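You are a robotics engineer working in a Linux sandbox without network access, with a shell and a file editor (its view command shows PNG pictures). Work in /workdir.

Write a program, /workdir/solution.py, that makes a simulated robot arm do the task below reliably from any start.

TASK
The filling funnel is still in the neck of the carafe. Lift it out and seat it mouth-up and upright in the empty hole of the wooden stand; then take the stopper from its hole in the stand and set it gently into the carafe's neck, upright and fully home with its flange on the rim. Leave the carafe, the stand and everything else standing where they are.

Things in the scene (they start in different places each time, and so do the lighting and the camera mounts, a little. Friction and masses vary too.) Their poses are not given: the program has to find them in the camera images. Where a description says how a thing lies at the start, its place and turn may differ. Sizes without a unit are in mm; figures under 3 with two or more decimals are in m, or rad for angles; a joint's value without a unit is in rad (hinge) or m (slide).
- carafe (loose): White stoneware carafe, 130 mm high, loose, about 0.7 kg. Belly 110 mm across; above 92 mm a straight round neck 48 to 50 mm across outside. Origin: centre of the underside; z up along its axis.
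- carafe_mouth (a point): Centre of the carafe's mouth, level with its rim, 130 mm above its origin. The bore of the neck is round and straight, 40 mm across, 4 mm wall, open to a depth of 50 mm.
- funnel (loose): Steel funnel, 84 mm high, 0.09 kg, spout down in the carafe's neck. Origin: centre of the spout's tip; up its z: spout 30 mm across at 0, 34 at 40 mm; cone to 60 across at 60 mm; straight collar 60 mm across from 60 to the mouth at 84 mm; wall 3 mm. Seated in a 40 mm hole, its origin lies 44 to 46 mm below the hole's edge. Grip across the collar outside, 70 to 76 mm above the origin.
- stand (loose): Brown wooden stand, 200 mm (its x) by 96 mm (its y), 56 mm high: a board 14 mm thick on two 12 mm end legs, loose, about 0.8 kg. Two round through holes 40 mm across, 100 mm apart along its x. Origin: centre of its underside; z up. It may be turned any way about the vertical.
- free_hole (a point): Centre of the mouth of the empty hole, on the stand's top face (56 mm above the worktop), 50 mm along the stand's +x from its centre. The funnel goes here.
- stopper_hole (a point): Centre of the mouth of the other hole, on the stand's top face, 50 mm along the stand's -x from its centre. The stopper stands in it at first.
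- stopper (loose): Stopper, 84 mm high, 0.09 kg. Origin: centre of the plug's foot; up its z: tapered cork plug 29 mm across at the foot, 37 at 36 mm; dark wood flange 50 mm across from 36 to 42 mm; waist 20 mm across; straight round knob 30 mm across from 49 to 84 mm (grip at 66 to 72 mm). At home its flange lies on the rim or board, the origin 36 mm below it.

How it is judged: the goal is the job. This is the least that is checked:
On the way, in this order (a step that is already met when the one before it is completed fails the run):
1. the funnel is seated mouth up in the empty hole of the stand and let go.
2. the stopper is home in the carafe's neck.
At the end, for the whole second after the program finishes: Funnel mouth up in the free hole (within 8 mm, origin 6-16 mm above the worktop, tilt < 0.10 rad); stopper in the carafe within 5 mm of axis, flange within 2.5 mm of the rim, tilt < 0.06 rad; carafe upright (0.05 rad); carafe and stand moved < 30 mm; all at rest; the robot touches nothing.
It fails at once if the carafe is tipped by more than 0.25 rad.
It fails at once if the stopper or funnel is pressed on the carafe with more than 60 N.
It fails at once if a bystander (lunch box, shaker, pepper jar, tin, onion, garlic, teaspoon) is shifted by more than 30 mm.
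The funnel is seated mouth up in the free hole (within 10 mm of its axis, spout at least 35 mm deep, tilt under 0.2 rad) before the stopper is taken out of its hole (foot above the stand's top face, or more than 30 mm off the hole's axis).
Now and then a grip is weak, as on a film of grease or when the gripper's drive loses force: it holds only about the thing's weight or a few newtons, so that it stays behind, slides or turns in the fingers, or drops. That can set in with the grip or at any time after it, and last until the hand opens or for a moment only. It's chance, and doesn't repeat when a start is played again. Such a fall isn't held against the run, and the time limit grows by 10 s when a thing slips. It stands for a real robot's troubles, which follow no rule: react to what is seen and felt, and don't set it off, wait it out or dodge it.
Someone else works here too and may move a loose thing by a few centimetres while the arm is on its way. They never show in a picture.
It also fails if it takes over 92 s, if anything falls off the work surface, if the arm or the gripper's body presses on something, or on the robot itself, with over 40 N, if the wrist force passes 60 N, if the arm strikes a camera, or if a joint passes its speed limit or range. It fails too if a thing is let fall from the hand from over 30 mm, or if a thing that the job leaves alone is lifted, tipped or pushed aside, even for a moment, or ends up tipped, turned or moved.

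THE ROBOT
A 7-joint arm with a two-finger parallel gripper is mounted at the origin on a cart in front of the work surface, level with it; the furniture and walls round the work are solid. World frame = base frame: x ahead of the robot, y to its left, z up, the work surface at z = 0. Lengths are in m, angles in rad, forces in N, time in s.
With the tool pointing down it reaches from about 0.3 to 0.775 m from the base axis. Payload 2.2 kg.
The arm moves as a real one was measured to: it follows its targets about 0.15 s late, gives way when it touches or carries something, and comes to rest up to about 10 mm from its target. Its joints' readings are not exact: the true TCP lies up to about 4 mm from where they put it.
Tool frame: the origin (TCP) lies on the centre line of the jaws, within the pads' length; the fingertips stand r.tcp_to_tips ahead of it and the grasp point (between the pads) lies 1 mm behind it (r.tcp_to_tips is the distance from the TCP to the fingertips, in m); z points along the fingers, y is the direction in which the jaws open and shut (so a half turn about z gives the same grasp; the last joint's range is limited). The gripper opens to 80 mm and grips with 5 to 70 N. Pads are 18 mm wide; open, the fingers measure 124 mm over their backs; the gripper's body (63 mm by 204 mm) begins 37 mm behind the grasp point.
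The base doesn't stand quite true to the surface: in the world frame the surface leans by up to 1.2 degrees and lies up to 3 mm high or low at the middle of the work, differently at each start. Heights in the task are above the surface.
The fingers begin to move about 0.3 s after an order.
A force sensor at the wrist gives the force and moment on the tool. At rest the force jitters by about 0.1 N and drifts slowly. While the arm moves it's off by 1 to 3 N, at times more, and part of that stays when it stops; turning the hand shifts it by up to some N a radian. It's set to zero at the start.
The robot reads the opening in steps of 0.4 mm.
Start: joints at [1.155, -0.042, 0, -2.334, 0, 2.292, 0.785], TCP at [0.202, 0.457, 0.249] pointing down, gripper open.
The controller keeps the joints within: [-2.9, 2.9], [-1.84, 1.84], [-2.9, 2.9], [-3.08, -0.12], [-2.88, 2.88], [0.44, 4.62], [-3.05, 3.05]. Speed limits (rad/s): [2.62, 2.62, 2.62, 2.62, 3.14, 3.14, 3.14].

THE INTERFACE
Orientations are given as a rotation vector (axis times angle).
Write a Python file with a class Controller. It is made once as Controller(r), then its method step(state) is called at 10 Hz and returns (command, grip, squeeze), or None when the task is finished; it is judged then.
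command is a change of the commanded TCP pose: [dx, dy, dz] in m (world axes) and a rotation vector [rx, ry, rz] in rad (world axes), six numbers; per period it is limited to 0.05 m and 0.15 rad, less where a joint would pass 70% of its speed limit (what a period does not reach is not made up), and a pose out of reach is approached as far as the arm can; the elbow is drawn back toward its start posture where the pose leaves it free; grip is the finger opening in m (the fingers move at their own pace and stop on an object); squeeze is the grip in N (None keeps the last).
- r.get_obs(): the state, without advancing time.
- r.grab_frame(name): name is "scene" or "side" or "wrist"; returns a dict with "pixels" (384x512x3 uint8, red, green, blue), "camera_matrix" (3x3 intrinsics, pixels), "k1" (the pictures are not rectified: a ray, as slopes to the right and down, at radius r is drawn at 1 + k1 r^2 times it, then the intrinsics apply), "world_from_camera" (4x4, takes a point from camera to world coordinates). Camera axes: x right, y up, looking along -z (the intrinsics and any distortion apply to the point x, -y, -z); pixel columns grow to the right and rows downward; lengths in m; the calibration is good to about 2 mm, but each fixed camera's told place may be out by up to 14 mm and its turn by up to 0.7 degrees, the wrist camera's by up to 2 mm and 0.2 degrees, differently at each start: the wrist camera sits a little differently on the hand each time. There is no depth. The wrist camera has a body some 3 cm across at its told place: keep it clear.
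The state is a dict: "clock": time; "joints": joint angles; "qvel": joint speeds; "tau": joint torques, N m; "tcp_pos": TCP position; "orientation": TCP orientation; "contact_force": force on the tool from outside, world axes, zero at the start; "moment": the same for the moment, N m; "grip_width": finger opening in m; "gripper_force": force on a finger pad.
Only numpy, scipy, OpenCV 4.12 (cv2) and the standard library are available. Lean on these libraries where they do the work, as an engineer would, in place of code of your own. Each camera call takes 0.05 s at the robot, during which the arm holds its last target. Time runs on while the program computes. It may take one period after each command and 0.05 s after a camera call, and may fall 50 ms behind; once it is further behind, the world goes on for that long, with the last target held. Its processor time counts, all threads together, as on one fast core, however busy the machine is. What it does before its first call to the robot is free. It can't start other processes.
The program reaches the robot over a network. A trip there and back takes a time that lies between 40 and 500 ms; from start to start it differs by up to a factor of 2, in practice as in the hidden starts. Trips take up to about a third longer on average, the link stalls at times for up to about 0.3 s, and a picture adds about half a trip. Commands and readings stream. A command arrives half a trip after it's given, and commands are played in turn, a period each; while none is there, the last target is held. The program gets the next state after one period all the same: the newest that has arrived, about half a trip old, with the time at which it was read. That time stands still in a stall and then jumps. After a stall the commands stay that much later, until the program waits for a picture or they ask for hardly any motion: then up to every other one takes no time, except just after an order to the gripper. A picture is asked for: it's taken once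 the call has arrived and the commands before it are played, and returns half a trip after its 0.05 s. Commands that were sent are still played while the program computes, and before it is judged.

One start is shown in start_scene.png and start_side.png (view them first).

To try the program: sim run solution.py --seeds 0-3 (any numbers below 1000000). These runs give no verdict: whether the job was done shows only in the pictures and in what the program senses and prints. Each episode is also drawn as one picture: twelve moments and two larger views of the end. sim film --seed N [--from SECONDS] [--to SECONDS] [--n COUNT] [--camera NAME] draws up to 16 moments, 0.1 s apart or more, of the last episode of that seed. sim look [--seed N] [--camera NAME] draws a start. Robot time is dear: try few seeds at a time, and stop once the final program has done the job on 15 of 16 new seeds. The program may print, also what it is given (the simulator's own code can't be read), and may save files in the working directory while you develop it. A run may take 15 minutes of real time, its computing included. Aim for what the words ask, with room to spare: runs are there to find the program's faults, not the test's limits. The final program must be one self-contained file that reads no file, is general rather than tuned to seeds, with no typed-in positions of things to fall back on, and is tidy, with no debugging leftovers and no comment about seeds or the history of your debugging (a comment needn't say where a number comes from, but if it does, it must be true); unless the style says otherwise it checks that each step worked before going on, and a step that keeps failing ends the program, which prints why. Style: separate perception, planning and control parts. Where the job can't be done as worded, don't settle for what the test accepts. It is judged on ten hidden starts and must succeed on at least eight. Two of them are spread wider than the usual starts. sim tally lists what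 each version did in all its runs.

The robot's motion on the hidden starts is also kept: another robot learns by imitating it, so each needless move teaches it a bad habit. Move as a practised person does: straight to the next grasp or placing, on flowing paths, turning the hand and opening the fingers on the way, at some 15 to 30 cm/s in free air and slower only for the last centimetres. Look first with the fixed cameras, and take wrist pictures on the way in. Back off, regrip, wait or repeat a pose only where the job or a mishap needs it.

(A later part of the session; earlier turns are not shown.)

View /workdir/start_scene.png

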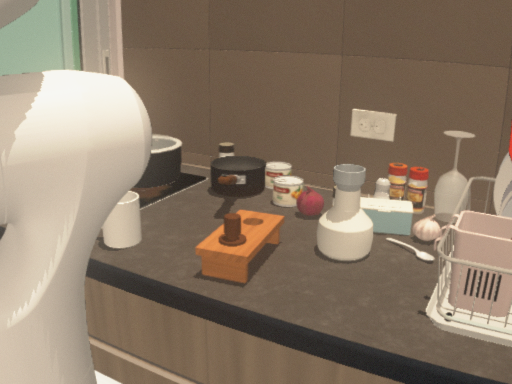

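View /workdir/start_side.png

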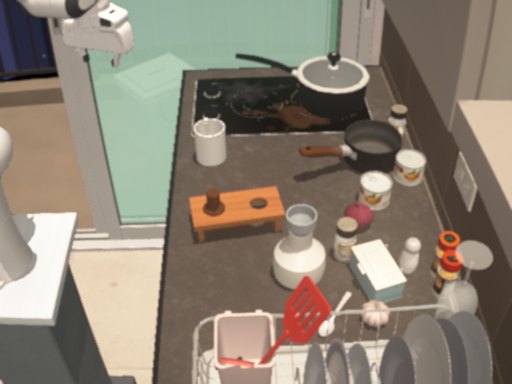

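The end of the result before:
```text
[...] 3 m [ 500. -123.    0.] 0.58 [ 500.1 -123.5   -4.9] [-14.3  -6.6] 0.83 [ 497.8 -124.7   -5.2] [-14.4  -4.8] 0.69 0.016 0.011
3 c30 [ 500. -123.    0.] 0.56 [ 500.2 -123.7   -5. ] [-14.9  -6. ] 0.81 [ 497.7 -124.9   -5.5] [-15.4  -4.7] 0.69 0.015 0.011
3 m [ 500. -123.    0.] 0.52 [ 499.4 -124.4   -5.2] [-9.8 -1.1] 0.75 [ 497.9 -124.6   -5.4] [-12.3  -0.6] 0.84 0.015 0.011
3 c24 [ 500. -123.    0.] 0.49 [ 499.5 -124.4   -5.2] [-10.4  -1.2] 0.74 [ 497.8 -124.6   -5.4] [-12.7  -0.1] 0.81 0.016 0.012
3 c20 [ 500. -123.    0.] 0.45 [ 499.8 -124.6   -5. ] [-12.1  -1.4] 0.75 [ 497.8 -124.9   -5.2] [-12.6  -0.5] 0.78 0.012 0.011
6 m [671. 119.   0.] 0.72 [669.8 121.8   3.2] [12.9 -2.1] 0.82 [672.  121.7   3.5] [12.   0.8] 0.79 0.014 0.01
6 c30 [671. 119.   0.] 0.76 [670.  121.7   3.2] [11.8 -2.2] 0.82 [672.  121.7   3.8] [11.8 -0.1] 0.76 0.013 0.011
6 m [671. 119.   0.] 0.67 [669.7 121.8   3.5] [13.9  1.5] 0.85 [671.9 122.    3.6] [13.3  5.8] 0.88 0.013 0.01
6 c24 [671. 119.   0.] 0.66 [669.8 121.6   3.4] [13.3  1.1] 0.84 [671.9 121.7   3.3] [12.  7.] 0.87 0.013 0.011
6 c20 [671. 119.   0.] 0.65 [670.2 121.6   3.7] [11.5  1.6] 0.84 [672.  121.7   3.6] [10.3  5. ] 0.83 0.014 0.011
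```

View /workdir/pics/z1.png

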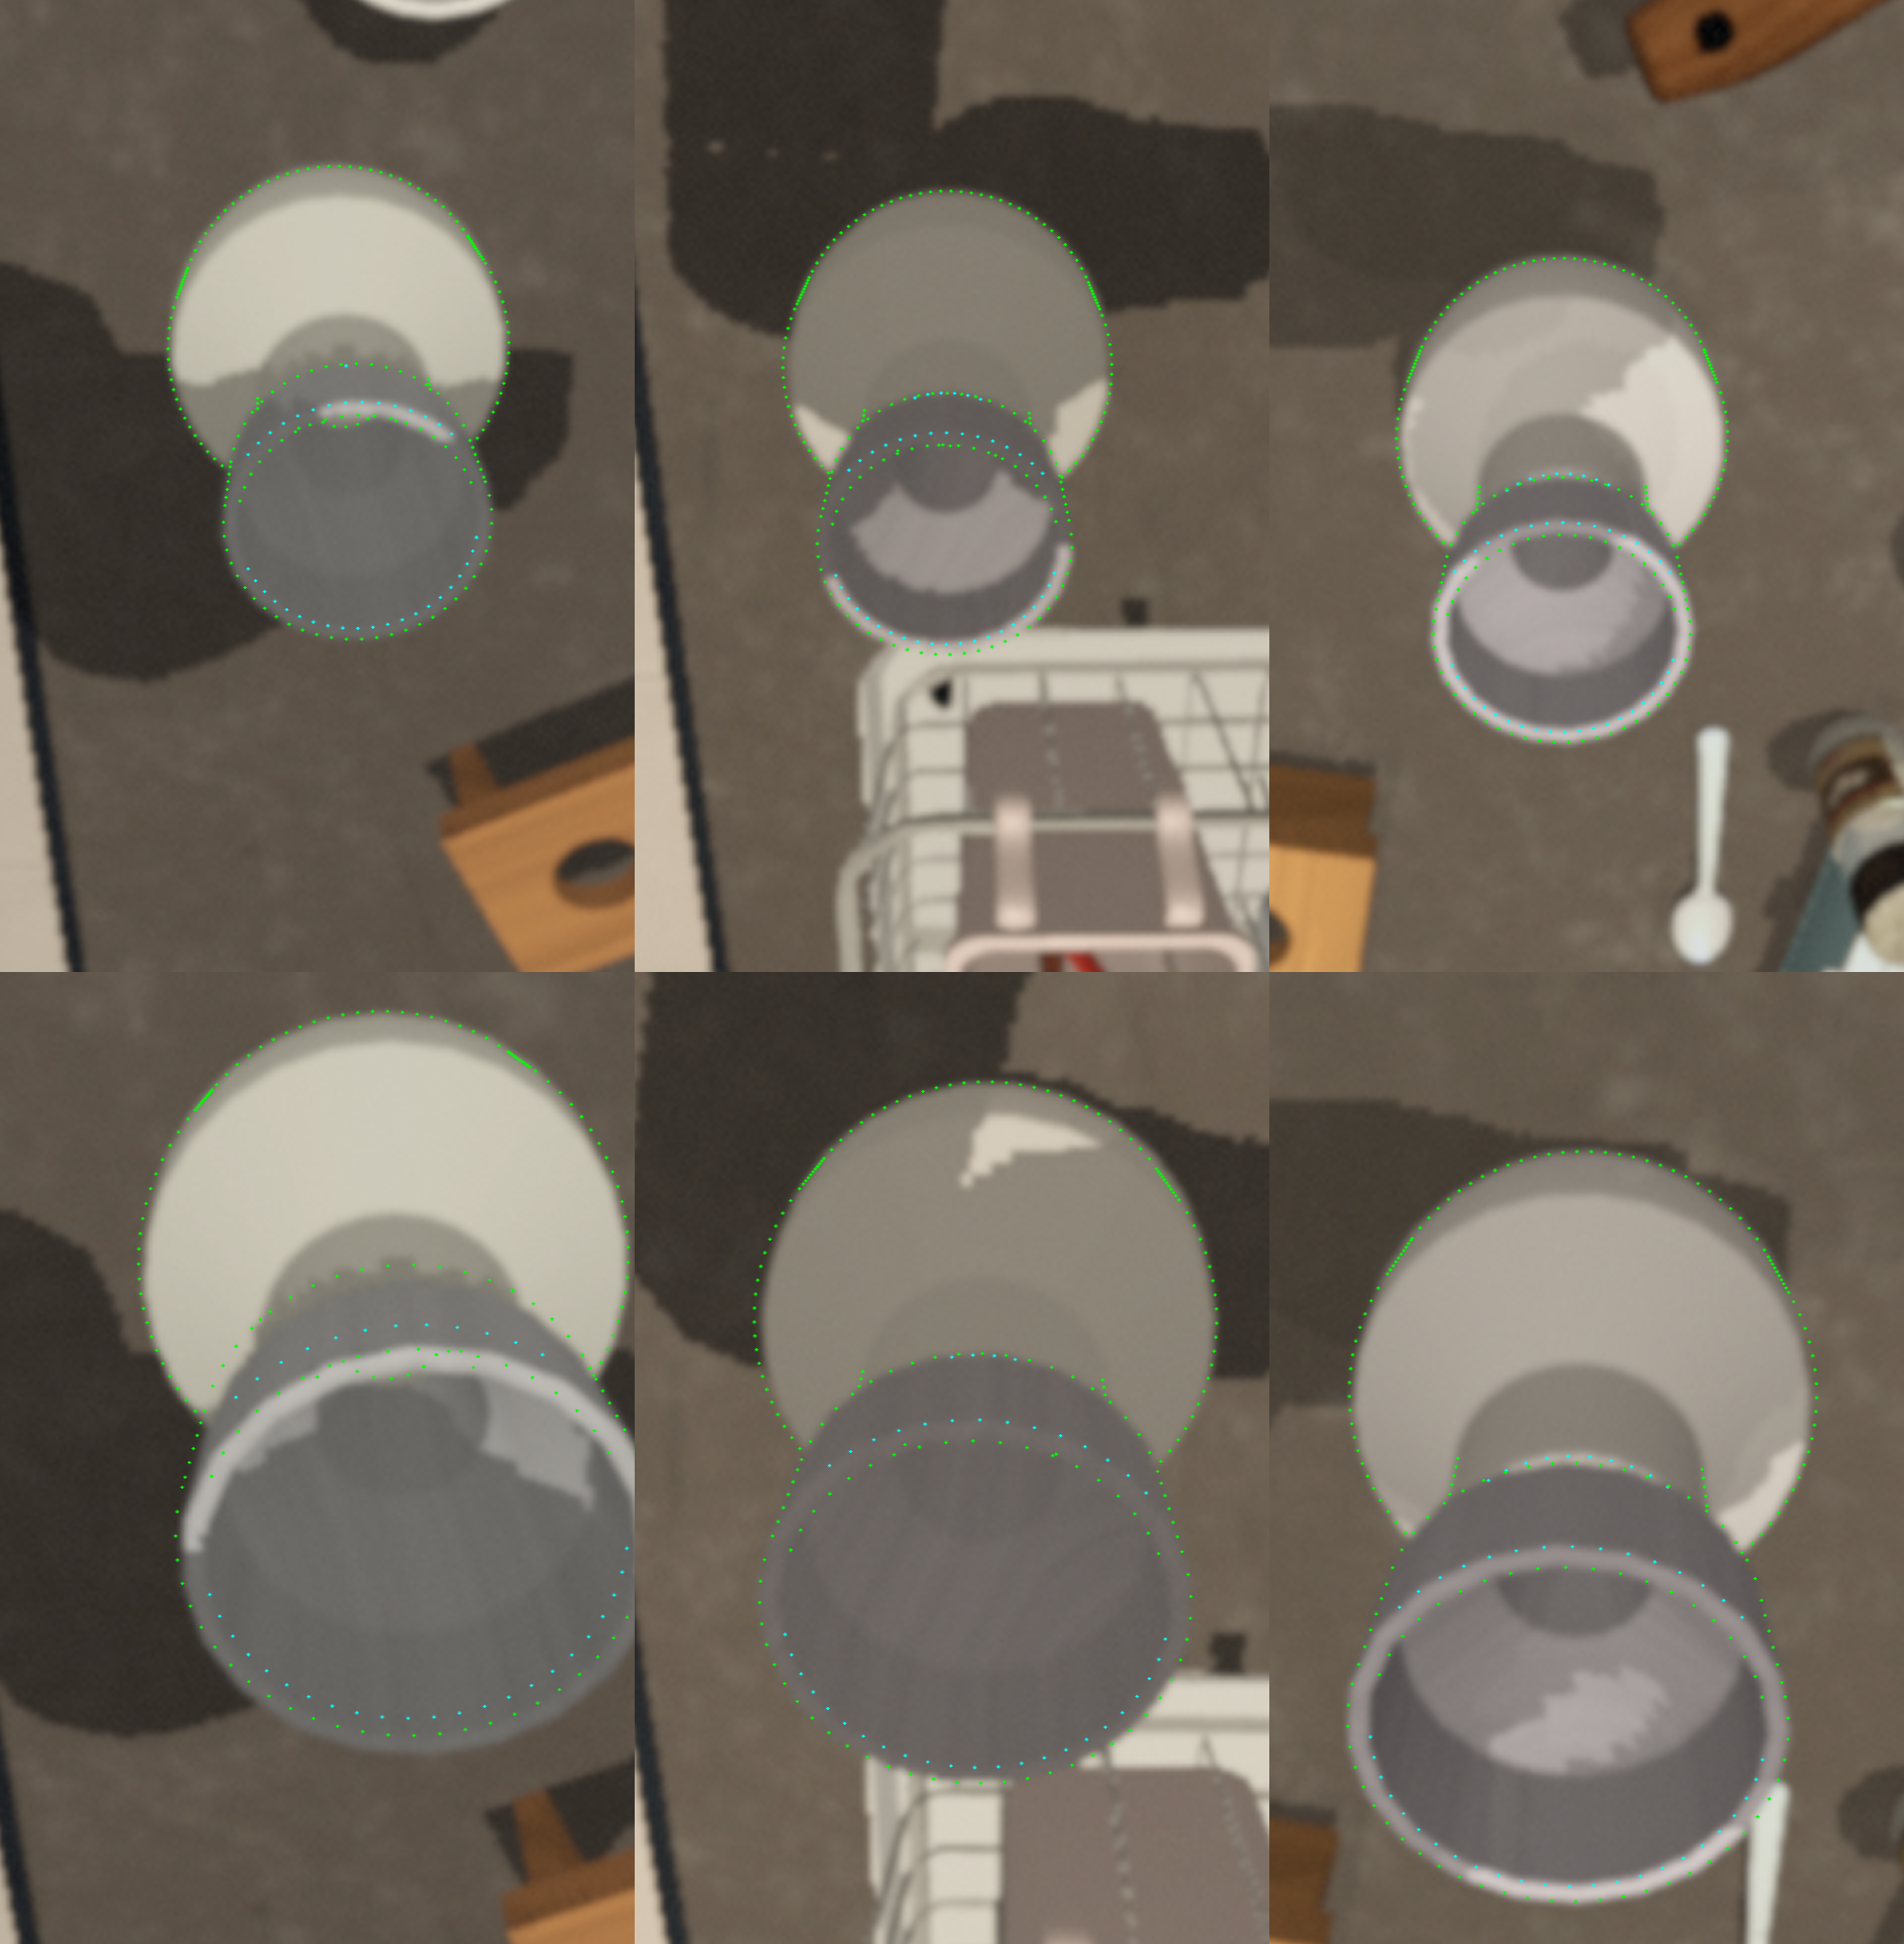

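```bash
cd /workdir; cat > dev/z.py <<'E'
from lib import *
from scipy.optimize import minimize
D=[]
for s in (0,3,6):
    d=pickle.load(open(f'data/hover_{s}.pkl','rb'));st,c=d['c'];T=pose((*c,0))
    for tag,f,s0,s1 in d['pics'][:5]:
        p=Picture(f);m=match(p,CARAFE_WITH_FUNNEL,T,level_shifts(.05,.003))
        T=refine(p,CARAFE_WITH_FUNNEL,m.pose,np.array([.005,.005,.005,.01,.01,0])).pose
        if tag!='m':D.append((p,T))
for s,c in [(1,(.56,-.02)),(3,(.5,-.12)),(13,(.48,-.05)),(14,(.52,-.07)),(12,(.58,-.05)),(4,(.56,.15))]:
    d=pickle.load(open(f'data/start_{s}.pkl','rb'))
    for n in('scene','side'):
        p=Picture(d[n]);m=match(p,CARAFE_WITH_FUNNEL,pose((*c,0)),level_shifts(.05,.003));r=refine(p,CARAFE_WITH_FUNNEL,m.pose,np.array([.005,.005,.005,.01,.01,0]));print(s,n,m.support,r.support)
        D.append((p,r.pose))
def mk(x): return Lathe([(0,0),(x[0],0),(55,x[1]),(x[2],x[3]),(25,92),(24,130),(20,130),(20,80),(0,80)])
def cost(x):
    M=[(mk(x),pose()),(FUNNEL,pose((0,0,x[4]*MM)))];c=[]
    for p,T in D:
        T=refine(p,M,T,np.array([.005,.005,.005,.01,.01,0]),spans=(3,2)).pose
        o=outline_of(p,placed(M,T));g,cl=p.nearest_edges(*p.normals(o),3)
        c.append(np.average(np.minimum(g*g,2),weights=cl*o.weights))
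    return np.mean(c)
x0=np.array([48,20,54,58,85.]);print(cost([48,20,55,55,85]))
r=minimize(cost,x0,method='Nelder-Mead',options=dict(maxfev=200,initial_simplex=np.vstack([x0,x0+np.diag([2,6,-2,3,.7])])));print(r.x,r.fun)
M=[(mk(r.x),pose()),(FUNNEL,pose((0,0,r.x[4]*MM)))];ims=[]
for p,T in [D[i] for i in (2,5,8,11,13,14)]:
    T=refine(p,M,T,np.array([.005,.005,.005,.01,.01,0]),spans=(3,2)).pose
    z=4 if p.focal<300 else 6
    im=draw(p,placed(M,T),z=z);c=(p.project(T[:3,3]+[0,0,.11 if z==4 else .08])*z).astype(int);ims.append(im[c[1]-430:c[1]+430,c[0]-300:c[0]+300])
cv2.imwrite('pics/z1.png',np.vstack([np.hstack(ims[:3]),np.hstack(ims[3:])]))
E
python3 dev/z.py
```

View /workdir/pics/z1.png

```text
1 scene 0.6259462568404255 0.9200968523002421
1 side 0.7357119745158298 0.7711257736904371
3 scene 0.5311615091307637 0.7395657622111137
3 side 0.567403841447345 0.6528332003192338
13 scene 0.6721632581502484 0.8817891373801917
13 side 0.7086404125233949 0.7981366459627329
14 scene 0.6842916493168364 0.8737942122186495
14 side 0.7524032541409749 0.7901430842607314
12 scene 0.6212239777287133 0.901913875598086
12 side 0.7186688853331528 0.7870662460567822
4 scene 0.6726964478342624 0.9087269815852682
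4 side 0.7091108079709817 0.7776911076443058
0.44916202696533714
[48.9 20.8 53.6 57.6 85.1] 0.32328900684741735
```

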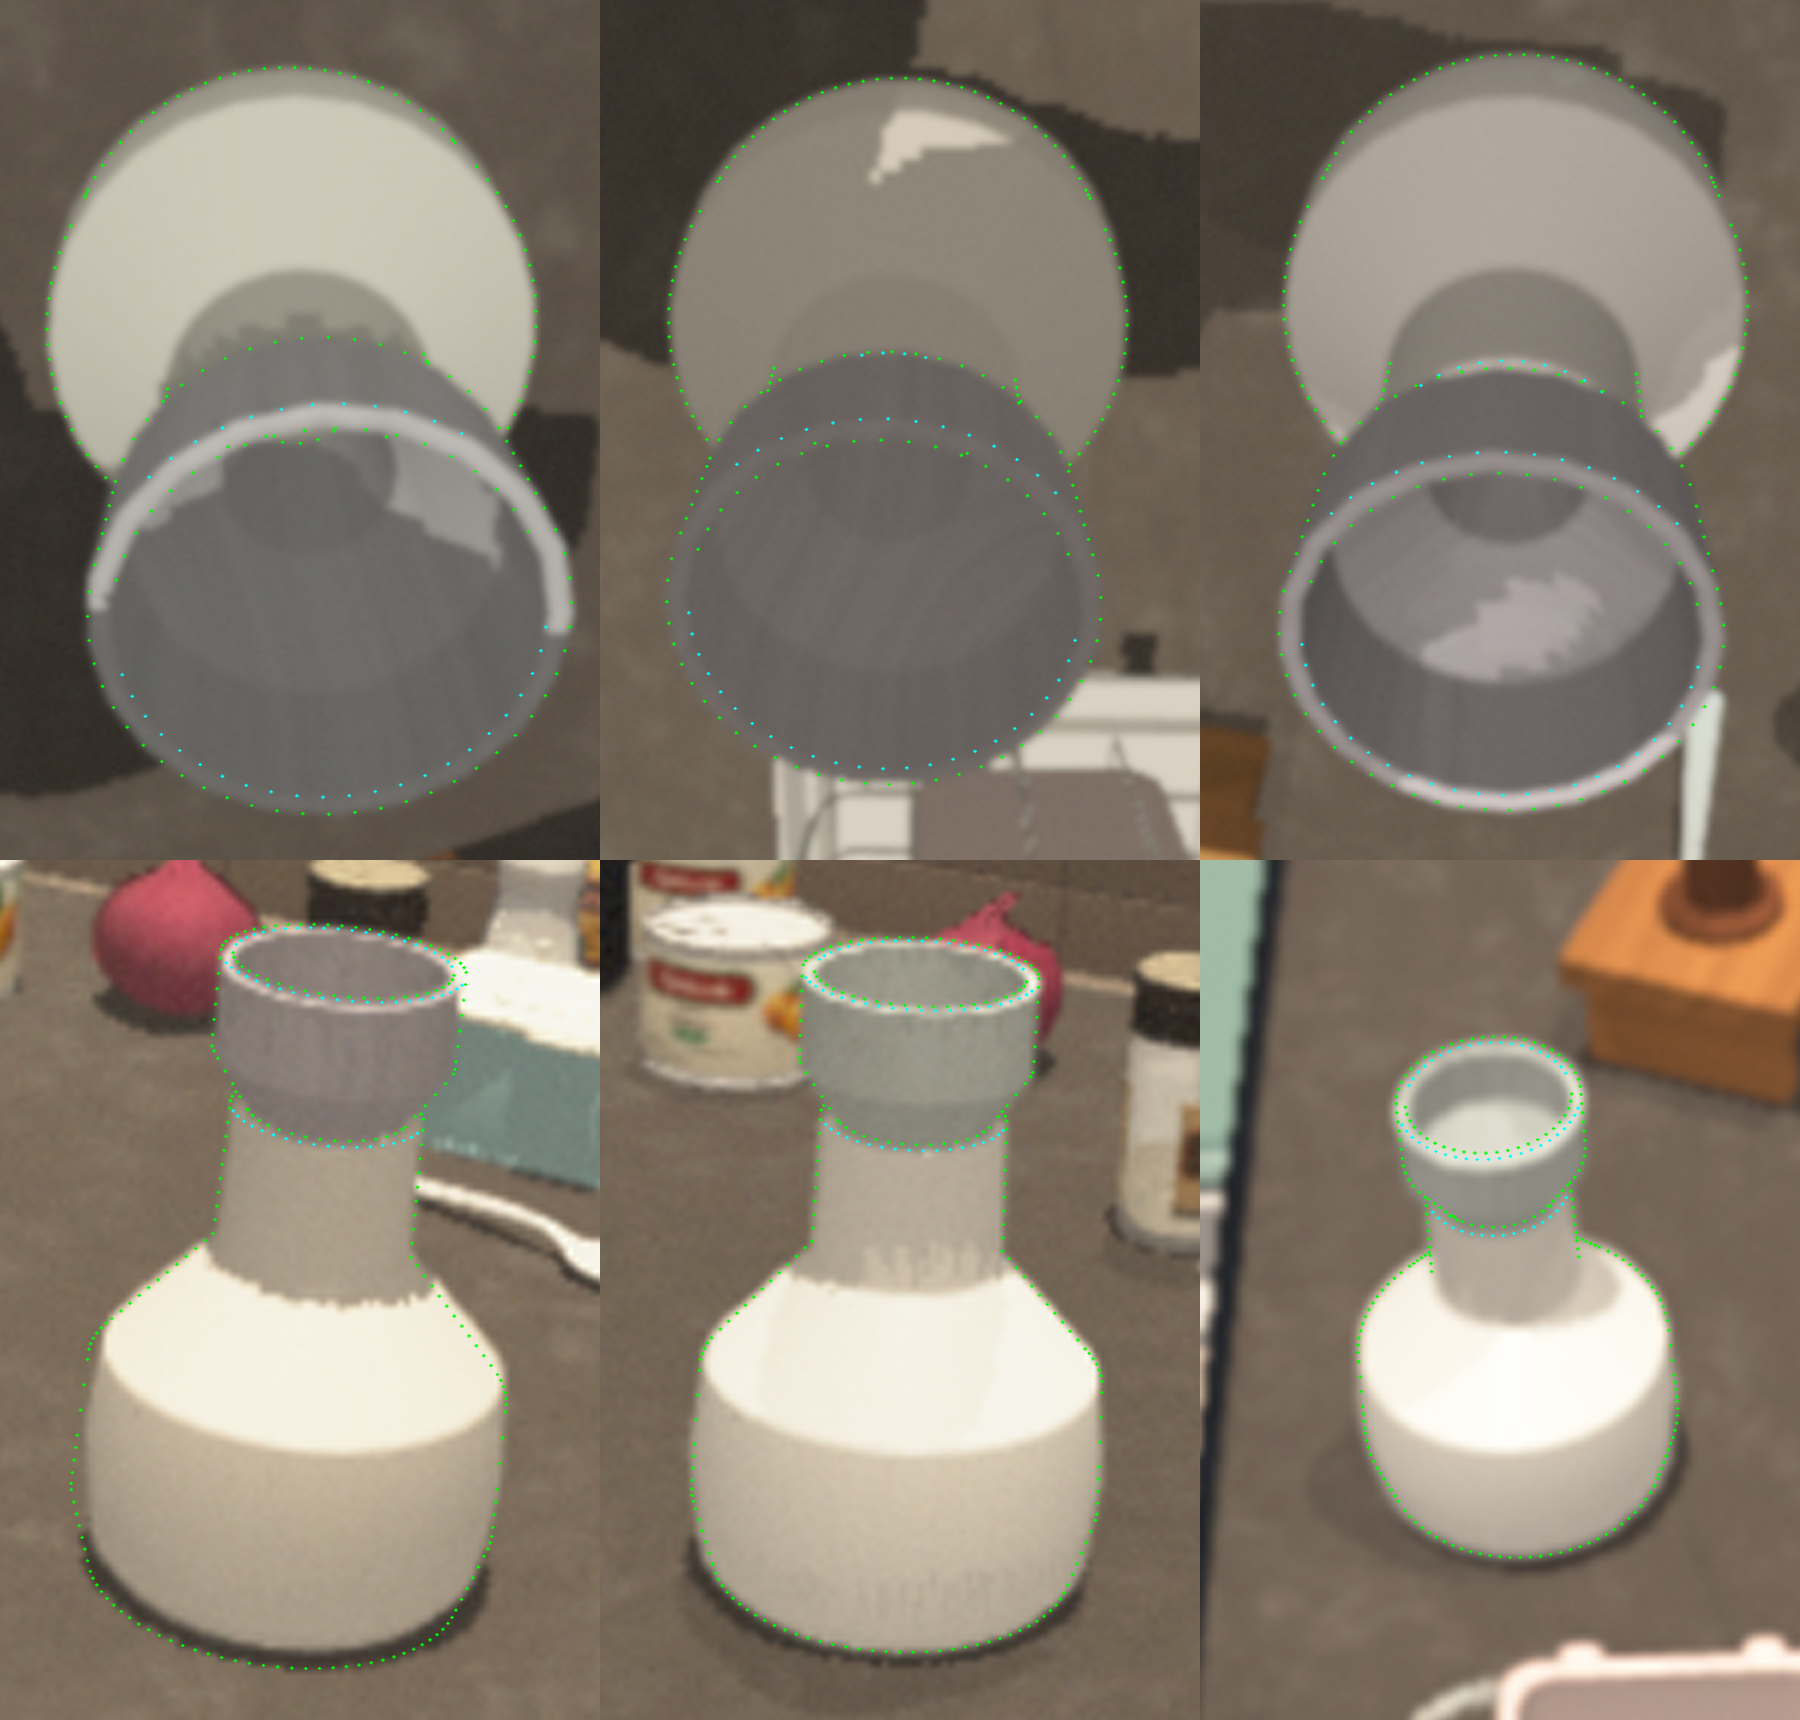

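```bash
cd /workdir; cat > dev/z.py <<'E'
from cam import *
from kin import *
from scipy.optimize import least_squares
np.set_printoptions(suppress=True,linewidth=200,precision=1)
q0=np.array([1.155,-0.042,0,-2.334,0,2.292,0.785])
for s in (0,3,6):
    L=pickle.load(open(f'data/hover_{s}.pkl','rb'))['log']
    t=np.array([l[0]['clock'] for l in L]);t[0]=t[1]-.1;Q=np.array([l[0]['joints'] for l in L])
    # commanded joints with J3 taken from the measurement
    best=None
    for lag in np.arange(.25,.5,.02):
        q3=np.interp(t+lag,t,Q[:,2]);q=q0.copy();QC=[]
        for l,a in zip(L,q3):
            q[2]=a
            for it in range(3):
                p,R,J=fk(q,.2112);e=np.r_[l[1]-p,(Rot.from_rotvec(l[2])*Rot.from_matrix(R).inv()).as_rotvec()];k=[0,1,3,4,5,6];q[k]+=np.linalg.solve(J[:,k],e)
            QC.append(q.copy())
        QC=np.array(QC);D=np.array([np.interp(t-lag,t,QC[:,j]) for j in range(7)]).T;E=Q-D
        c=np.std(E[:,0])
        if best is None or c<best[0]:best=c,lag,E,D
    c,lag,E,D=best;print('seed',s,lag)
    V=np.gradient(D,t,axis=0)
    for i in list(range(4,62,3))+list(range(62,132,12))+list(range(133,len(t),2)):print('%.1f'%t[i],E[i]*1e3,(V[i]*100).round().astype(int))
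E
python3 dev/z.py
```

```text
seed 0 0.3700000000000001
0.8 [ 1.9  3.   0.8  1.9  0.4  1.1 11. ] [ -4  -3  -5  -2   0  -1 -14]
1.1 [-2.6 21.3  0.4 12.7  3.9 10.  20.6] [-14  -8 -17  -3  -2  -5 -47]
1.4 [-4.3 22.4  0.3 12.2 12.1 18.8 25.1] [-22  -5 -22   4  -3  -8 -67]
1.7 [-5.9  8.1 -0.2 -7.4 14.6 31.8 26.7] [-26   5 -22  16  -1 -10 -76]
2.0 [ -5.2 -21.2  -0.6 -28.1  11.1  35.5  29.1] [-27  15 -17  27   3 -12 -73]
2.3 [ -5.5 -28.1  -0.6 -35.8  -2.8  40.7  28.7] [-25  18  -8  29   6 -11 -58]
2.6 [ -0.6 -23.7  -0.2 -34.2 -19.8  40.3  33.7] [-17  12   0  18   4  -7 -31]
3.1 [  7.1 -15.1  -3.3 -24.9 -20.   31.7  25.5] [-4  0  5  0  0  0  0]
3.5 [  3.1 -14.8  -0.  -24.6 -18.6  31.5  24.3] [-8  0  8  0 -1  0  0]
4.0 [  3.7 -14.6   1.  -19.9 -15.9  26.7  24.3] [-6  0  4 -4  0  5 -2]
4.3 [  5.7 -11.5   0.2  -6.1 -15.9   9.6  26.9] [-5  1  2 -8  0  9 -4]
4.6 [  0.9  -0.7  -0.1   9.4 -18.8 -32.   25.7] [-13   6   1 -23   2  29 -13]
5.1 [  3.   -0.   -0.9   6.8 -21.  -25.7  25.7] [-3  0  3  0  0  0  0]
5.4 [  2.5   0.2  -0.1   6.9 -19.9 -25.2  24.8] [-4  0  5  0 -1  0  0]
5.7 [  2.    0.4   0.2   6.9 -17.9 -25.   23.4] [-5  0  5  0 -1  0  0]
6.3 [  3.9  -8.   -1.8  11.7 -17.4 -38.2  23. ] [-2  3  2 -2  0  5  0]
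6.6 [  2.3 -11.4  -0.    2.3 -20.8 -33.3  25.4] [-4 13  4 -6  2 19 -1]
6.9 [  2.1  -1.    0.1   4.2 -23.5 -25.3  27.3] [-4  2  4 -1  0  2  0]
7.2 [  1.9  -0.6   0.    4.2 -21.2 -22.7  25.7] [-3  0  3  0 -1  0  0]
7.7 [  2.5  -3.9   0.4  -0.7 -18.6 -21.1  24.9] [-2  1  2  2  0  0  0]
7.8 [  3.7  -5.1  -0.5  -2.4 -18.5 -20.6  25.1] [-2  1  1  1  0  0  0]
9.0 [  2.   -9.6   0.1  -6.8 -14.  -16.6  23.3] [-2  1  2  1  0  0  0]
10.2 [  1.7  -9.5  -0.   -4.1 -10.1 -16.6  19.9] [-1 -1  1 -1  0  0  0]
11.4 [  1.5   0.2  -0.1   6.9  -6.9 -20.4  14.9] [0 0 1 0 0 0 1]
12.6 [  1.   -3.8  -0.    1.3  -5.3 -18.8   6.9] [-1  0  0  0  0  0 -1]
13.8 [  1.5   0.2   0.    6.9  -4.8 -20.4  13.4] [ 0 -1  0  0  0 -1  0]
14.9 [  1.4   7.1   0.    4.2  -4.  -10.8  12.8] [0 0 0 0 0 0 0]
15.1 [ 1.4  8.2  0.   4.5 -3.9 -9.3 12.7] [ 0 -3  0  1  0 -4  0]
15.3 [ 1.4 16.1  0.   4.5 -3.2 12.7 12.3] [  0 -12   0   6   0 -17   0]
15.5 [ 1.3 13.8 -0.  -0.8 -2.2 30.8 11.6] [  0  -9   0   5   0 -14   0]
15.7 [ 1.8  5.7 -0.  -4.7 -1.9 27.6 12.6] [-4  0  0  3  0 -3 -4]
15.9 [  3.7  -6.4   1.3 -17.1  -2.6  28.7  22.1] [-18  10  -4  12   1  -2 -23]
16.1 [  4.9 -26.5   0.4 -35.6  -6.8  34.   28.8] [-22  19 -14  24   3  -4 -38]
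16.3 [  0.7 -32.1  -0.2 -44.1 -16.2  40.8  30.7] [-30  30 -14  38   6  -9 -46]
16.5 [  2.7 -35.4  -0.6 -51.8 -25.3  46.8  36.4] [-24  30 -10  40   6 -10 -38]
16.7 [  4.  -37.4  -0.5 -57.  -25.3  49.5  36.1] [-28  34  -4  47   6 -14 -34]
16.9 [  7.5 -38.5  -0.4 -60.4 -24.8  50.3  36.2] [-19  24  -1  34   3 -11 -21]
17.3 [  2.4 -15.4   0.4 -28.8 -21.6  32.6  26.1] [-1  0  1  0  0  0  0]
17.5 [  3.8 -15.4  -0.  -27.6 -20.8  30.6  25.6] [-1  0  1  0  0  0  0]
17.8 [  4.6 -15.2  -0.2 -27.6 -19.1  30.4  24.6] [-2  0  3  0 -1  0  1]
17.9 [  3.9 -15.    0.1 -27.4 -16.1  30.4  22.6] [-3  0  3  0 -2  0  1]
18.4 [  4.2 -21.4  -1.  -22.3 -11.3  18.7  19.6] [-2  3  2 -2  0  6  0]
18.6 [  4.2 -20.9  -0.8 -18.  -10.4   7.5  19.1] [-2  6  2 -3  0  9  0]
18.8 [  3.  -12.2  -0.   -7.5 -11.1 -21.3  19.5] [-3 19  4 -8  1 27  0]
19.0 [  2.7  -3.9   0.1  -2.4 -12.8 -25.3  20.6] [-3 20  3 -6  1 26 -1]
19.2 [  2.5  -0.8   0.1   1.4 -13.3 -24.9  20.9] [-2  8  3 -1 -1  9  0]
19.4 [  2.3  -0.8   0.    2.1 -10.7 -21.8  19.3] [-2  0  2  0 -1  0  1]
19.6 [  2.3  -0.6   0.    2.1  -8.3 -21.2  17.8] [-2  0  2  0 -1  0  1]
19.8 [  2.2  -0.6   0.    2.1  -5.8 -21.1  16.2] [-1  0  2  0 -1  0  1]
seed 3 0.3700000000000001
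0.8 [ 1.6 12.1  1.4  9.3  0.6 -0.7 11.9] [ -5 -14  -7 -15  -1   1 -18]
1.1 [ 1.4 49.4  0.9 38.7 10.5 -1.2 25.7] [-24 -43 -24 -40  -8  -2 -60]
1.4 [ 8.4 56.7  1.  41.6 18.6  6.  42.4] [-41 -46 -42 -33 -24 -11 -89]
1.7 [ 7.3 41.1  0.1 25.1 21.5 13.  45.6] [ -52  -21  -50   -2  -29  -14 -108]
2.0 [ 12.2  -1.   -0.6 -15.8  13.9  30.8  62.7] [ -45   21  -47   35   -8   -8 -117]
2.3 [ -0.1 -54.2  -1.3 -45.7  -7.8  36.1  56.5] [-27  41 -33  47  17  -5 -96]
2.6 [  7.1 -56.4  -2.3 -52.9 -36.7  43.5  63.7] [-27  37  -8  38  25  -5 -66]
3.1 [ 14.3 -14.   -9.  -20.9 -19.   29.5  27.1] [-11   1  10   0   2   0  -1]
3.4 [  3.8 -16.8   0.1 -20.8 -17.7  26.9  24.6] [-20   1  19   0   3   0  -2]
4.0 [  5.3 -18.6   1.9 -18.4 -19.1  20.9  28.5] [-11   3   9  -2   3   4  -4]
4.3 [ 12.1 -23.2  -1.2 -12.1 -22.    5.1  33.8] [-10   6   5  -3   3   8  -7]
4.6 [  5.3 -17.2  -0.2  -1.2 -22.5 -31.9  31.3] [-22  21   6  -8  11  27 -22]
5.2 [  6.2  -2.4  -2.3   2.6 -19.  -24.   26.1] [-7  0  7  0  0  0  0]
5.5 [  4.6  -2.2  -0.2   2.6 -18.6 -23.7  25.7] [-10   0  10   0   0   0   0]
5.8 [  3.9  -2.1   0.4   2.6 -17.9 -23.6  25.3] [-11   0  11   0   0   0   0]
6.3 [  8.3 -11.7  -4.1   8.  -21.1 -38.3  27.5] [-5  3  5 -2  1  5 -1]
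6.6 [  4.3 -15.7  -0.    1.2 -22.4 -36.6  28.9] [-9 14  9 -6  5 20 -4]
6.9 [  4.1  -2.8   0.1   2.8 -22.  -26.9  28.9] [-8  2  8 -1  0  2  0]
7.2 [  3.7  -1.9   0.    2.8 -19.4 -24.1  27. ] [-7  0  7  0 -1  0  1]
7.8 [  1.1  -6.6   1.7  -3.9 -17.1 -21.9  24.5] [-4  0  4  0  0  0  0]
7.9 [  3.1  -6.6  -0.5  -3.9 -16.8 -21.9  24.2] [-4  0  4  0  0  0  0]
9.1 [  3.4 -11.    0.   -7.4 -11.3 -17.9  19.4] [-4  1  4  1  0  0  0]
10.3 [  3.4 -10.5   0.1  -4.6  -6.6 -18.   16. ] [-3 -1  3 -1  0  0  0]
11.5 [  3.5  -0.2  -0.1   6.2  -2.7 -21.4  15. ] [-1  0  2  0  0  0  1]
12.7 [  2.6   2.3   0.1   8.5  -0.5 -22.1   5.9] [-1  0  1  0  0  0 -1]
13.9 [  3.5  -0.1   0.    5.3   0.1 -21.4  13.1] [-1 -1  1  0  0 -1  0]
15.0 [  3.3   7.2   0.    3.6   1.1 -11.3  12.3] [0 0 0 0 0 0 0]
15.2 [ 3.3  8.5  0.   3.5  1.3 -9.5 12.2] [ 0 -3  0  1  0 -5  0]
15.4 [ 3.3 18.9  0.   2.3  2.2 14.6 11.6] [  0 -12   0   5  -1 -17   0]
15.6 [ 3.2 17.5 -0.  -2.2  3.3 33.4 10.8] [  0 -10   0   5   0 -15   0]
15.8 [ 3.1  6.4 -0.7 -5.   3.7 26.9  9.1] [ 1  0  3  2  0 -2  5]
16.0 [ -5.5  -1.4  -1.4 -11.6   4.   24.7 -16.2] [ 8  6 17  6  0  0 25]
16.2 [-12.3 -19.9   0.2 -27.8   6.   25.8 -32.2] [17 13 20 14 -2 -1 39]
16.4 [ -6.3 -31.    0.3 -38.2  11.1  30.1 -32.6] [23 20 18 23 -4 -3 44]
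16.6 [ -6.1 -33.8   0.5 -45.5  20.7  39.  -37.2] [26 26 15 31 -6 -6 45]
16.8 [ -5.2 -34.6   0.7 -49.1  31.5  43.7 -39.9] [25 26  9 33 -6 -8 37]
17.0 [ -4.1 -31.8   0.8 -47.2  32.   43.7 -36.3] [19 19  3 25 -4 -6 24]
17.5 [ -0.8 -13.8   0.1 -24.7  28.8  31.2 -26.3] [ 0  0 -1  0  0  0  0]
17.7 [ -1.8 -13.7   0.5 -24.3  28.4  30.3 -26. ] [ 1  0 -1  0  0  0  0]
17.9 [ -2.8 -13.6   0.2 -24.3  27.2  30.3 -25.1] [ 3  0 -3  0  1  0 -1]
18.1 [ -1.9 -13.4  -0.1 -24.2  24.7  30.2 -23.4] [ 4  0 -4  0  1  0 -1]
18.5 [ -2.5 -20.5   0.9 -19.5  21.4  18.3 -21.2] [ 2  4 -2 -2  0  6  0]
18.7 [ -2.8 -21.9   1.2 -15.4  21.3   6.8 -21.1] [ 2  6 -2 -3  0  9  0]
18.9 [ -1.4 -15.    0.1  -5.1  24.4 -25.6 -23.1] [ 4 22 -4 -8 -2 30  2]
19.1 [ -1.2  -7.7  -0.1  -1.3  29.3 -29.5 -26.4] [ 4 22 -4 -5 -2 27  1]
19.3 [ -0.9  -1.5  -0.2   1.9  31.4 -25.9 -27.7] [ 3  9 -3 -1  0 11  0]
19.5 [ -0.7  -0.6   0.    2.6  29.3 -22.  -26.3] [ 2  0 -2  0  1  0 -1]
19.7 [ -0.5  -0.5  -0.    2.6  26.7 -21.1 -24.6] [ 2  0 -2  0  1  0 -1]
19.9 [ -0.5  -0.4  -0.    2.7  24.3 -21.  -23. ] [ 2  0 -2  0  1  0 -1]
seed 6 0.4500000000000002
0.7 [-16.5   1.5   7.8   0.9   1.1   0.6  -1.6] [ 0 -1 -5 -1  0  0 -7]
0.9 [-54.3  10.1   0.2   4.9   4.6   5.8 -46.5] [-9223372036854775808 -9223372036854775808 -9223372036854775808 -9223372036854775808 -9223372036854775808 -9223372036854775808 -9223372036854775808]
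1.3 [-49.7  10.1  -2.8   2.9  10.9  23.5 -36.3] [-59   8 -11  19   1 -11 -97]
1.6 [ 38.4 -42.8   1.8 -59.7  -1.6  48.4  95.8] [ -9  19 -30  28   5 -10 -58]
1.9 [ 15.9 -63.1  -1.1 -81.7 -32.5  61.8  81.1] [-41  46 -16  67  16 -23 -89]
2.2 [ 16.5 -69.4  -0.9 -99.  -38.   75.8  72.2] [-45  56  -2  85  18 -32 -73]
2.5 [  16.7  -67.4   -2.2 -105.3  -36.4   78.8   55.3] [-34  42   6  68   8 -27 -38]
3.1 [ 10.  -19.6  -3.5 -36.3 -15.5  34.8  22.6] [-5 -1  7  0 -4  0  2]
3.4 [  4.9 -17.7   0.  -33.4  -4.4  32.8  16.6] [-6 -1  8  0 -4  0  2]
3.9 [  1.6 -14.8   1.3 -29.9  10.7  31.5   6.2] [-4  0  4 -3 -2  3  0]
4.2 [  1.6 -10.5  -0.2 -16.8   9.5  15.1   9.4] [-5  0  4 -6 -2  6 -1]
4.5 [-13.2   7.   -0.1 -18.9   9.3   2.8   4. ] [-12   2   5 -24  -1  26  -9]
5.0 [ -0.1   3.2  -0.    9.2  10.5 -25.   15.9] [-3  0  3 -2 -1  3  0]
5.3 [  0.8   3.9  -0.3   9.2   9.7 -24.   12.2] [-3  0  4  0 -2  0  1]
5.6 [  0.1   4.5   0.2   9.3  10.3 -23.4   8.1] [-3  0  4  0 -2  0  1]
6.1 [  0.5   1.6  -0.6  12.3  11.3 -29.5   3.7] [-2  2  3 -2 -1  5  1]
6.4 [ 0.5  5.9  0.1 -7.2 12.5 -8.7  1. ] [-3  7  4 -6 -1 14  1]
6.7 [  0.5   1.4   0.1   2.2  10.8 -20.5  -0.3] [-2  4  3 -2 -1  6  1]
7.0 [  0.3  -0.    0.    3.3  11.4 -21.3  -2.9] [-2  0  2  0 -2  0  1]
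7.5 [ -0.1   0.3   0.3   3.3  11.9 -21.1  -6.4] [-1  2  1  3 -1 -1  0]
7.6 [  0.5  -2.3  -0.1  -1.   12.1 -19.3  -6.5] [-1  3  1  6  0 -2  0]
8.8 [  0.4 -11.9   0.  -14.   12.7 -12.1 -11.6] [-1  0  1  0 -1  0  0]
10.0 [  0.2 -11.2   0.  -11.   13.3 -12.2 -14.6] [-1  0  1  0  0  0  0]
11.2 [ -0.1   1.5  -0.    7.8  13.5 -20.4 -14.6] [-1  0  1  0  0  0  0]
12.4 [ -0.2  -1.    0.    3.5  15.  -18.8 -15.6] [0 0 0 0 0 0 0]
13.6 [ -0.3   1.6   0.    7.8  13.8 -20.5 -10. ] [0 0 0 0 0 0 0]
14.6 [ -0.2   6.4  -0.    5.5  13.8 -12.7 -10.2] [-9223372036854775808 -9223372036854775808 -9223372036854775808 -9223372036854775808 -9223372036854775808 -9223372036854775808 -9223372036854775808]
14.9 [ -0.1   6.4   0.    5.5  13.7 -12.7 -10.2] [ 0 -1  0  1  0 -1  0]
15.1 [ -0.   25.3  -0.   -6.6  14.3  20.5 -10.6] [  0  -9   0   7   0 -16   0]
15.3 [  0.   21.2  -0.   -4.1  14.3  30.6 -10.7] [ 0 -4  0  3  0 -7  0]
15.5 [  0.2   8.5   0.   -5.9  14.7  31.9 -11. ] [-1 -4  0 -1  0 -3 -1]
15.7 [ 7.9 21.  -0.  25.1 14.2 11.3 -1.2] [-11 -21   0 -34   0  13 -11]
15.9 [ 18.2  66.9   0.4  92.9  10.8 -28.7  29.3] [-22 -38  -1 -61   0  23 -24]
16.1 [ 22.2  87.4   0.6 130.9   9.3 -71.5  42.6] [-30 -46  -6 -73   1  27 -37]
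16.3 [ 27.6  86.2   0.5 130.6   5.3 -81.9  52.6] [-28 -38 -11 -58   2  20 -41]
16.5 [ 31.5  74.8   0.  109.    2.8 -73.4  57.7] [-29 -31 -13 -46   1  15 -43]
16.7 [ 23.5  53.6  -1.6  75.9   2.  -59.3  47.5] [-21 -19 -10 -28   0   9 -32]
17.3 [  0.5  17.4  -0.   22.9   2.6 -31.4  16.4] [0 0 0 0 0 0 0]
17.4 [  0.8  17.4  -0.2  22.6   2.6 -30.5  16.1] [0 0 0 0 0 0 0]
17.7 [  2.1  17.4  -0.   22.6   2.8 -30.4  15.9] [-1  0  1  0  0  0  0]
17.9 [  3.4  17.5  -0.3  22.6   3.2 -30.4  15.6] [-2  0  2  0  0  0  0]
18.3 [  3.   11.3  -0.4  25.7   4.2 -39.6  14.9] [-2  5  2 -2  0  7  0]
18.5 [  4.1   4.1  -1.2  13.2   3.9 -33.1  15.1] [-3  4  3 -2  0  6  0]
18.7 [  3.5  13.5   0.  -11.5   2.2   1.8  16.2] [-3 19  3 -8  2 27 -2]
18.9 [ 3.8 17.9  0.  -8.6 -4.   2.2 20.5] [-3 26  4 -7  3 33 -2]
19.1 [  3.4  12.5   0.1  -0.7  -9.4 -10.1  24.2] [-3 17  3 -3  2 20 -1]
19.3 [  3.2  -1.2   0.    1.7 -10.3 -22.4  24.8] [-2  2  2  0 -1  2  0]
19.5 [  3.1  -1.2   0.    1.7  -8.6 -22.   23.6] [-2  0  2  0 -1  0  1]
19.7 [  3.2  -1.1   0.    1.7  -6.9 -21.9  22.4] [-2  0  2  0 -1  0  1]
numpy/lib/_function_base_impl.py:1309: RuntimeWarning: divide by zero encountered in divide
  a = -(dx2) / (dx1 * (dx1 + dx2))
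numpy/lib/_function_base_impl.py:1309: RuntimeWarning: invalid value encountered in divide
  a = -(dx2) / (dx1 * (dx1 + dx2))
numpy/lib/_function_base_impl.py:1310: RuntimeWarning: divide by zero encountered in divide
  b = (dx2 - dx1) / (dx1 * dx2)
numpy/lib/_function_base_impl.py:1310: RuntimeWarning: invalid value encountered in divide
  b = (dx2 - dx1) / (dx1 * dx2)
numpy/lib/_function_base_impl.py:1311: RuntimeWarning: divide by zero encountered in divide
  c = dx1 / (dx2 * (dx1 + dx2))
numpy/lib/_function_base_impl.py:1311: RuntimeWarning: invalid value encountered in divide
  c = dx1 / (dx2 * (dx1 + dx2))
numpy/lib/_function_base_impl.py:1317: RuntimeWarning: invalid value encountered in add
  out[tuple(slice1)] = a * f[tuple(slice2)] + b * f[tuple(slice3)] \
/workdir/dev/z.py:23: RuntimeWarning: invalid value encountered in cast
  for i in list(range(4,62,3))+list(range(62,132,12))+list(range(133,len(t),2)):print('%.1f'%t[i],E[i]*1e3,(V[i]*100).round().astype(int))
```

```bash
cd /workdir; cat > dev/z.py <<'E'
from cam import *
from kin import *
from scipy.optimize import least_squares
np.set_printoptions(suppress=True,linewidth=200,precision=2)
q0=np.array([1.155,-0.042,0,-2.334,0,2.292,0.785]);DATA=[]
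for s in (0,3,6):
    L=pickle.load(open(f'data/hover_{s}.pkl','rb'))['log']
    t=np.array([l[0]['clock'] for l in L]);t[0]=t[1]-.1;Q=np.array([l[0]['joints'] for l in L])
    q3=np.interp(t+.37,t,Q[:,2]);q=q0.copy();rows=[]
    for i,(l,a) in enumerate(zip(L,q3)):
        q[2]=a
        for it in range(3):
            p,R,J=fk(q,.2112);e=np.r_[l[1]-p,(Rot.from_rotvec(l[2])*Rot.from_matrix(R).inv()).as_rotvec()];k=[0,1,3,4,5,6];q[k]+=np.linalg.solve(J[:,k],e)
        m=None
        if i+1<len(L) and i>5 and all(np.allclose(L[j][1],l[1]) for j in range(i-5,i)):
            st=L[i+1][0];m=np.r_[st['tcp_pos']-l[1],(Rot.from_rotvec(st['orientation'])*Rot.from_rotvec(l[2]).inv()).as_rotvec()]
        rows.append((q.copy(),J,m))
    DATA.append(rows)
Kq=np.diag([40,30,50,25,35,25,10.])
W=np.r_[[1e3]*3,[150]*2,30]
def res(x,show=False):
    f=abs(x[:7]);Kx=np.diag([x[7]*1e3]*3+[x[8]*10]*3);out=[]
    for rows in DATA:
        q=q0.copy()
        for qc,J,m in rows:
            K=Kq+J.T@Kx@J;C=np.linalg.inv(K);free=qc-q+C@np.r_[0,x[9],0,x[10],0,x[11],0];tau=np.zeros(7) if not out and q[0]==q0[0] else tau
            for it in range(12):
                for j in range(7): tau[j]=np.clip(tau[j]+(free[j]-C[j]@tau)/C[j,j],-f[j],f[j])
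            q=q+free-C@tau
            if m is not None:
                out.append((J@(q-qc)-m)*W)
                if show and len(out)%4==0:print(m*1e3,J@(q-qc)*1e3)
    return np.ravel(out)
x=np.array([.8,.8,.8,1,.8,.5,.4,.75,1.5,0,0,0]);r=least_squares(res,x,diff_step=None,max_nfev=12,loss='soft_l1');print(r.x,np.std(r.fun.reshape(-1,6)/W*1e3,0));res(r.x,1)
E
time python3 dev/z.py
```

```text
[ 0.79  0.24  0.39 -0.53  0.7   0.75  0.23  0.57 -0.07  0.11 -0.88 -0.21] [0.87 0.89 1.2  3.56 2.   6.45]
[ -0.97  -1.13  -0.49  -0.69 -23.93 -11.25] [ -1.95  -0.47  -1.16  -1.76 -24.77  -5.58]
[ -2.18  -1.54   0.59 -19.76  11.85  -9.52] [ -3.02  -0.66   0.49 -19.07  13.01  -4.95]
[ -2.47  -1.74   0.05 -19.85  11.18  -8.7 ] [ -2.95  -0.61   0.74 -18.78  13.28  -4.33]
[ -3.85  -1.38   2.   -10.77   7.69 -10.87] [ -3.6   -0.8    0.59 -10.61   8.88  -8.41]
[-2.82 -0.89  0.98 -8.69 11.17 -1.84] [-3.2  -0.6  -0.52 -9.15 12.74  0.63]
[-1.44 -0.17 -3.03 -8.14 11.44 -8.55] [-1.23  0.25 -0.72 -5.58  6.89 -6.37]
[ -2.1    0.14   0.02 -12.1  -17.66 -10.37] [ -2.25   0.44  -0.64 -14.26 -19.16  -6.17]
[-3.49  1.01 -0.55 -3.96 18.43 -9.92] [-3.11  0.59  0.86 -9.22 19.3  -5.44]
[ -1.02   1.11   0.27  -7.62 -20.19  -9.49] [ -1.59   0.86  -1.36 -10.82 -20.09  -5.49]
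[-3.57  1.29  0.09 -8.28 21.48 -9.14] [-2.8   1.23  0.64 -9.27 22.07 -4.15]
[-3.42  1.34  0.01 -7.51 21.73 -9.19] [-2.66  1.28  0.58 -5.9  21.65 -4.15]
[-5.96  2.6   2.09 -2.43 12.72 -6.94] [-5.04  1.91  0.62 -2.28 12.56 -2.75]
[-1.01  2.06  0.65  2.26 15.16 -5.59] [-1.34  1.1  -0.54  2.61 15.06 -2.51]
[-1.73  2.2  -1.63  3.89 15.48 -9.8 ] [-1.8   1.23 -0.66  3.37 11.42 -6.65]
[ -2.06   1.24   0.04  21.87 -15.21   5.95] [ -2.22  -0.89  -0.6   17.96 -17.71   4.59]
[-3.47  0.83 -0.5  12.85 21.04  4.1 ] [-2.76 -1.11  0.87  7.81 21.61  4.4 ]
[ -1.79   0.5   -0.71   2.08 -16.67 -13.58] [ -1.3    0.45  -1.78  14.49 -11.48 -12.77]
[ -2.72   1.51  -0.6    5.28  19.77 -14.64] [ -3.48   0.17  -0.26   5.95  19.48 -26.58]
[-3.64  1.2  -0.33  6.41 19.46 -2.68] [ -3.5    0.15   0.53   4.81  19.54 -14.66]
[-6.16  0.7   0.87  8.41 15.91  4.18] [-5.98 -0.36  0.5   5.63 15.39 -7.88]
[-2.1   1.46  0.73  8.58 16.    7.45] [-2.3   0.41 -0.33  4.72 16.57 -0.63]
[-2.1   1.27  0.66  8.77 16.26  2.4 ] [-2.31  0.42 -0.33  4.7  16.64  1.97]
[  1.23   1.2   -2.43   5.49  24.5  -15.35] [ -1.95   1.54  -0.38  11.58  19.63 -31.25]
[ -3.29   2.05  -0.6   -0.86  19.76 -13.64] [ -2.58   1.26   0.97   2.19  19.71 -19.07]

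real	0m28.954s
user	0m29.309s
sys	0m0.081s
```

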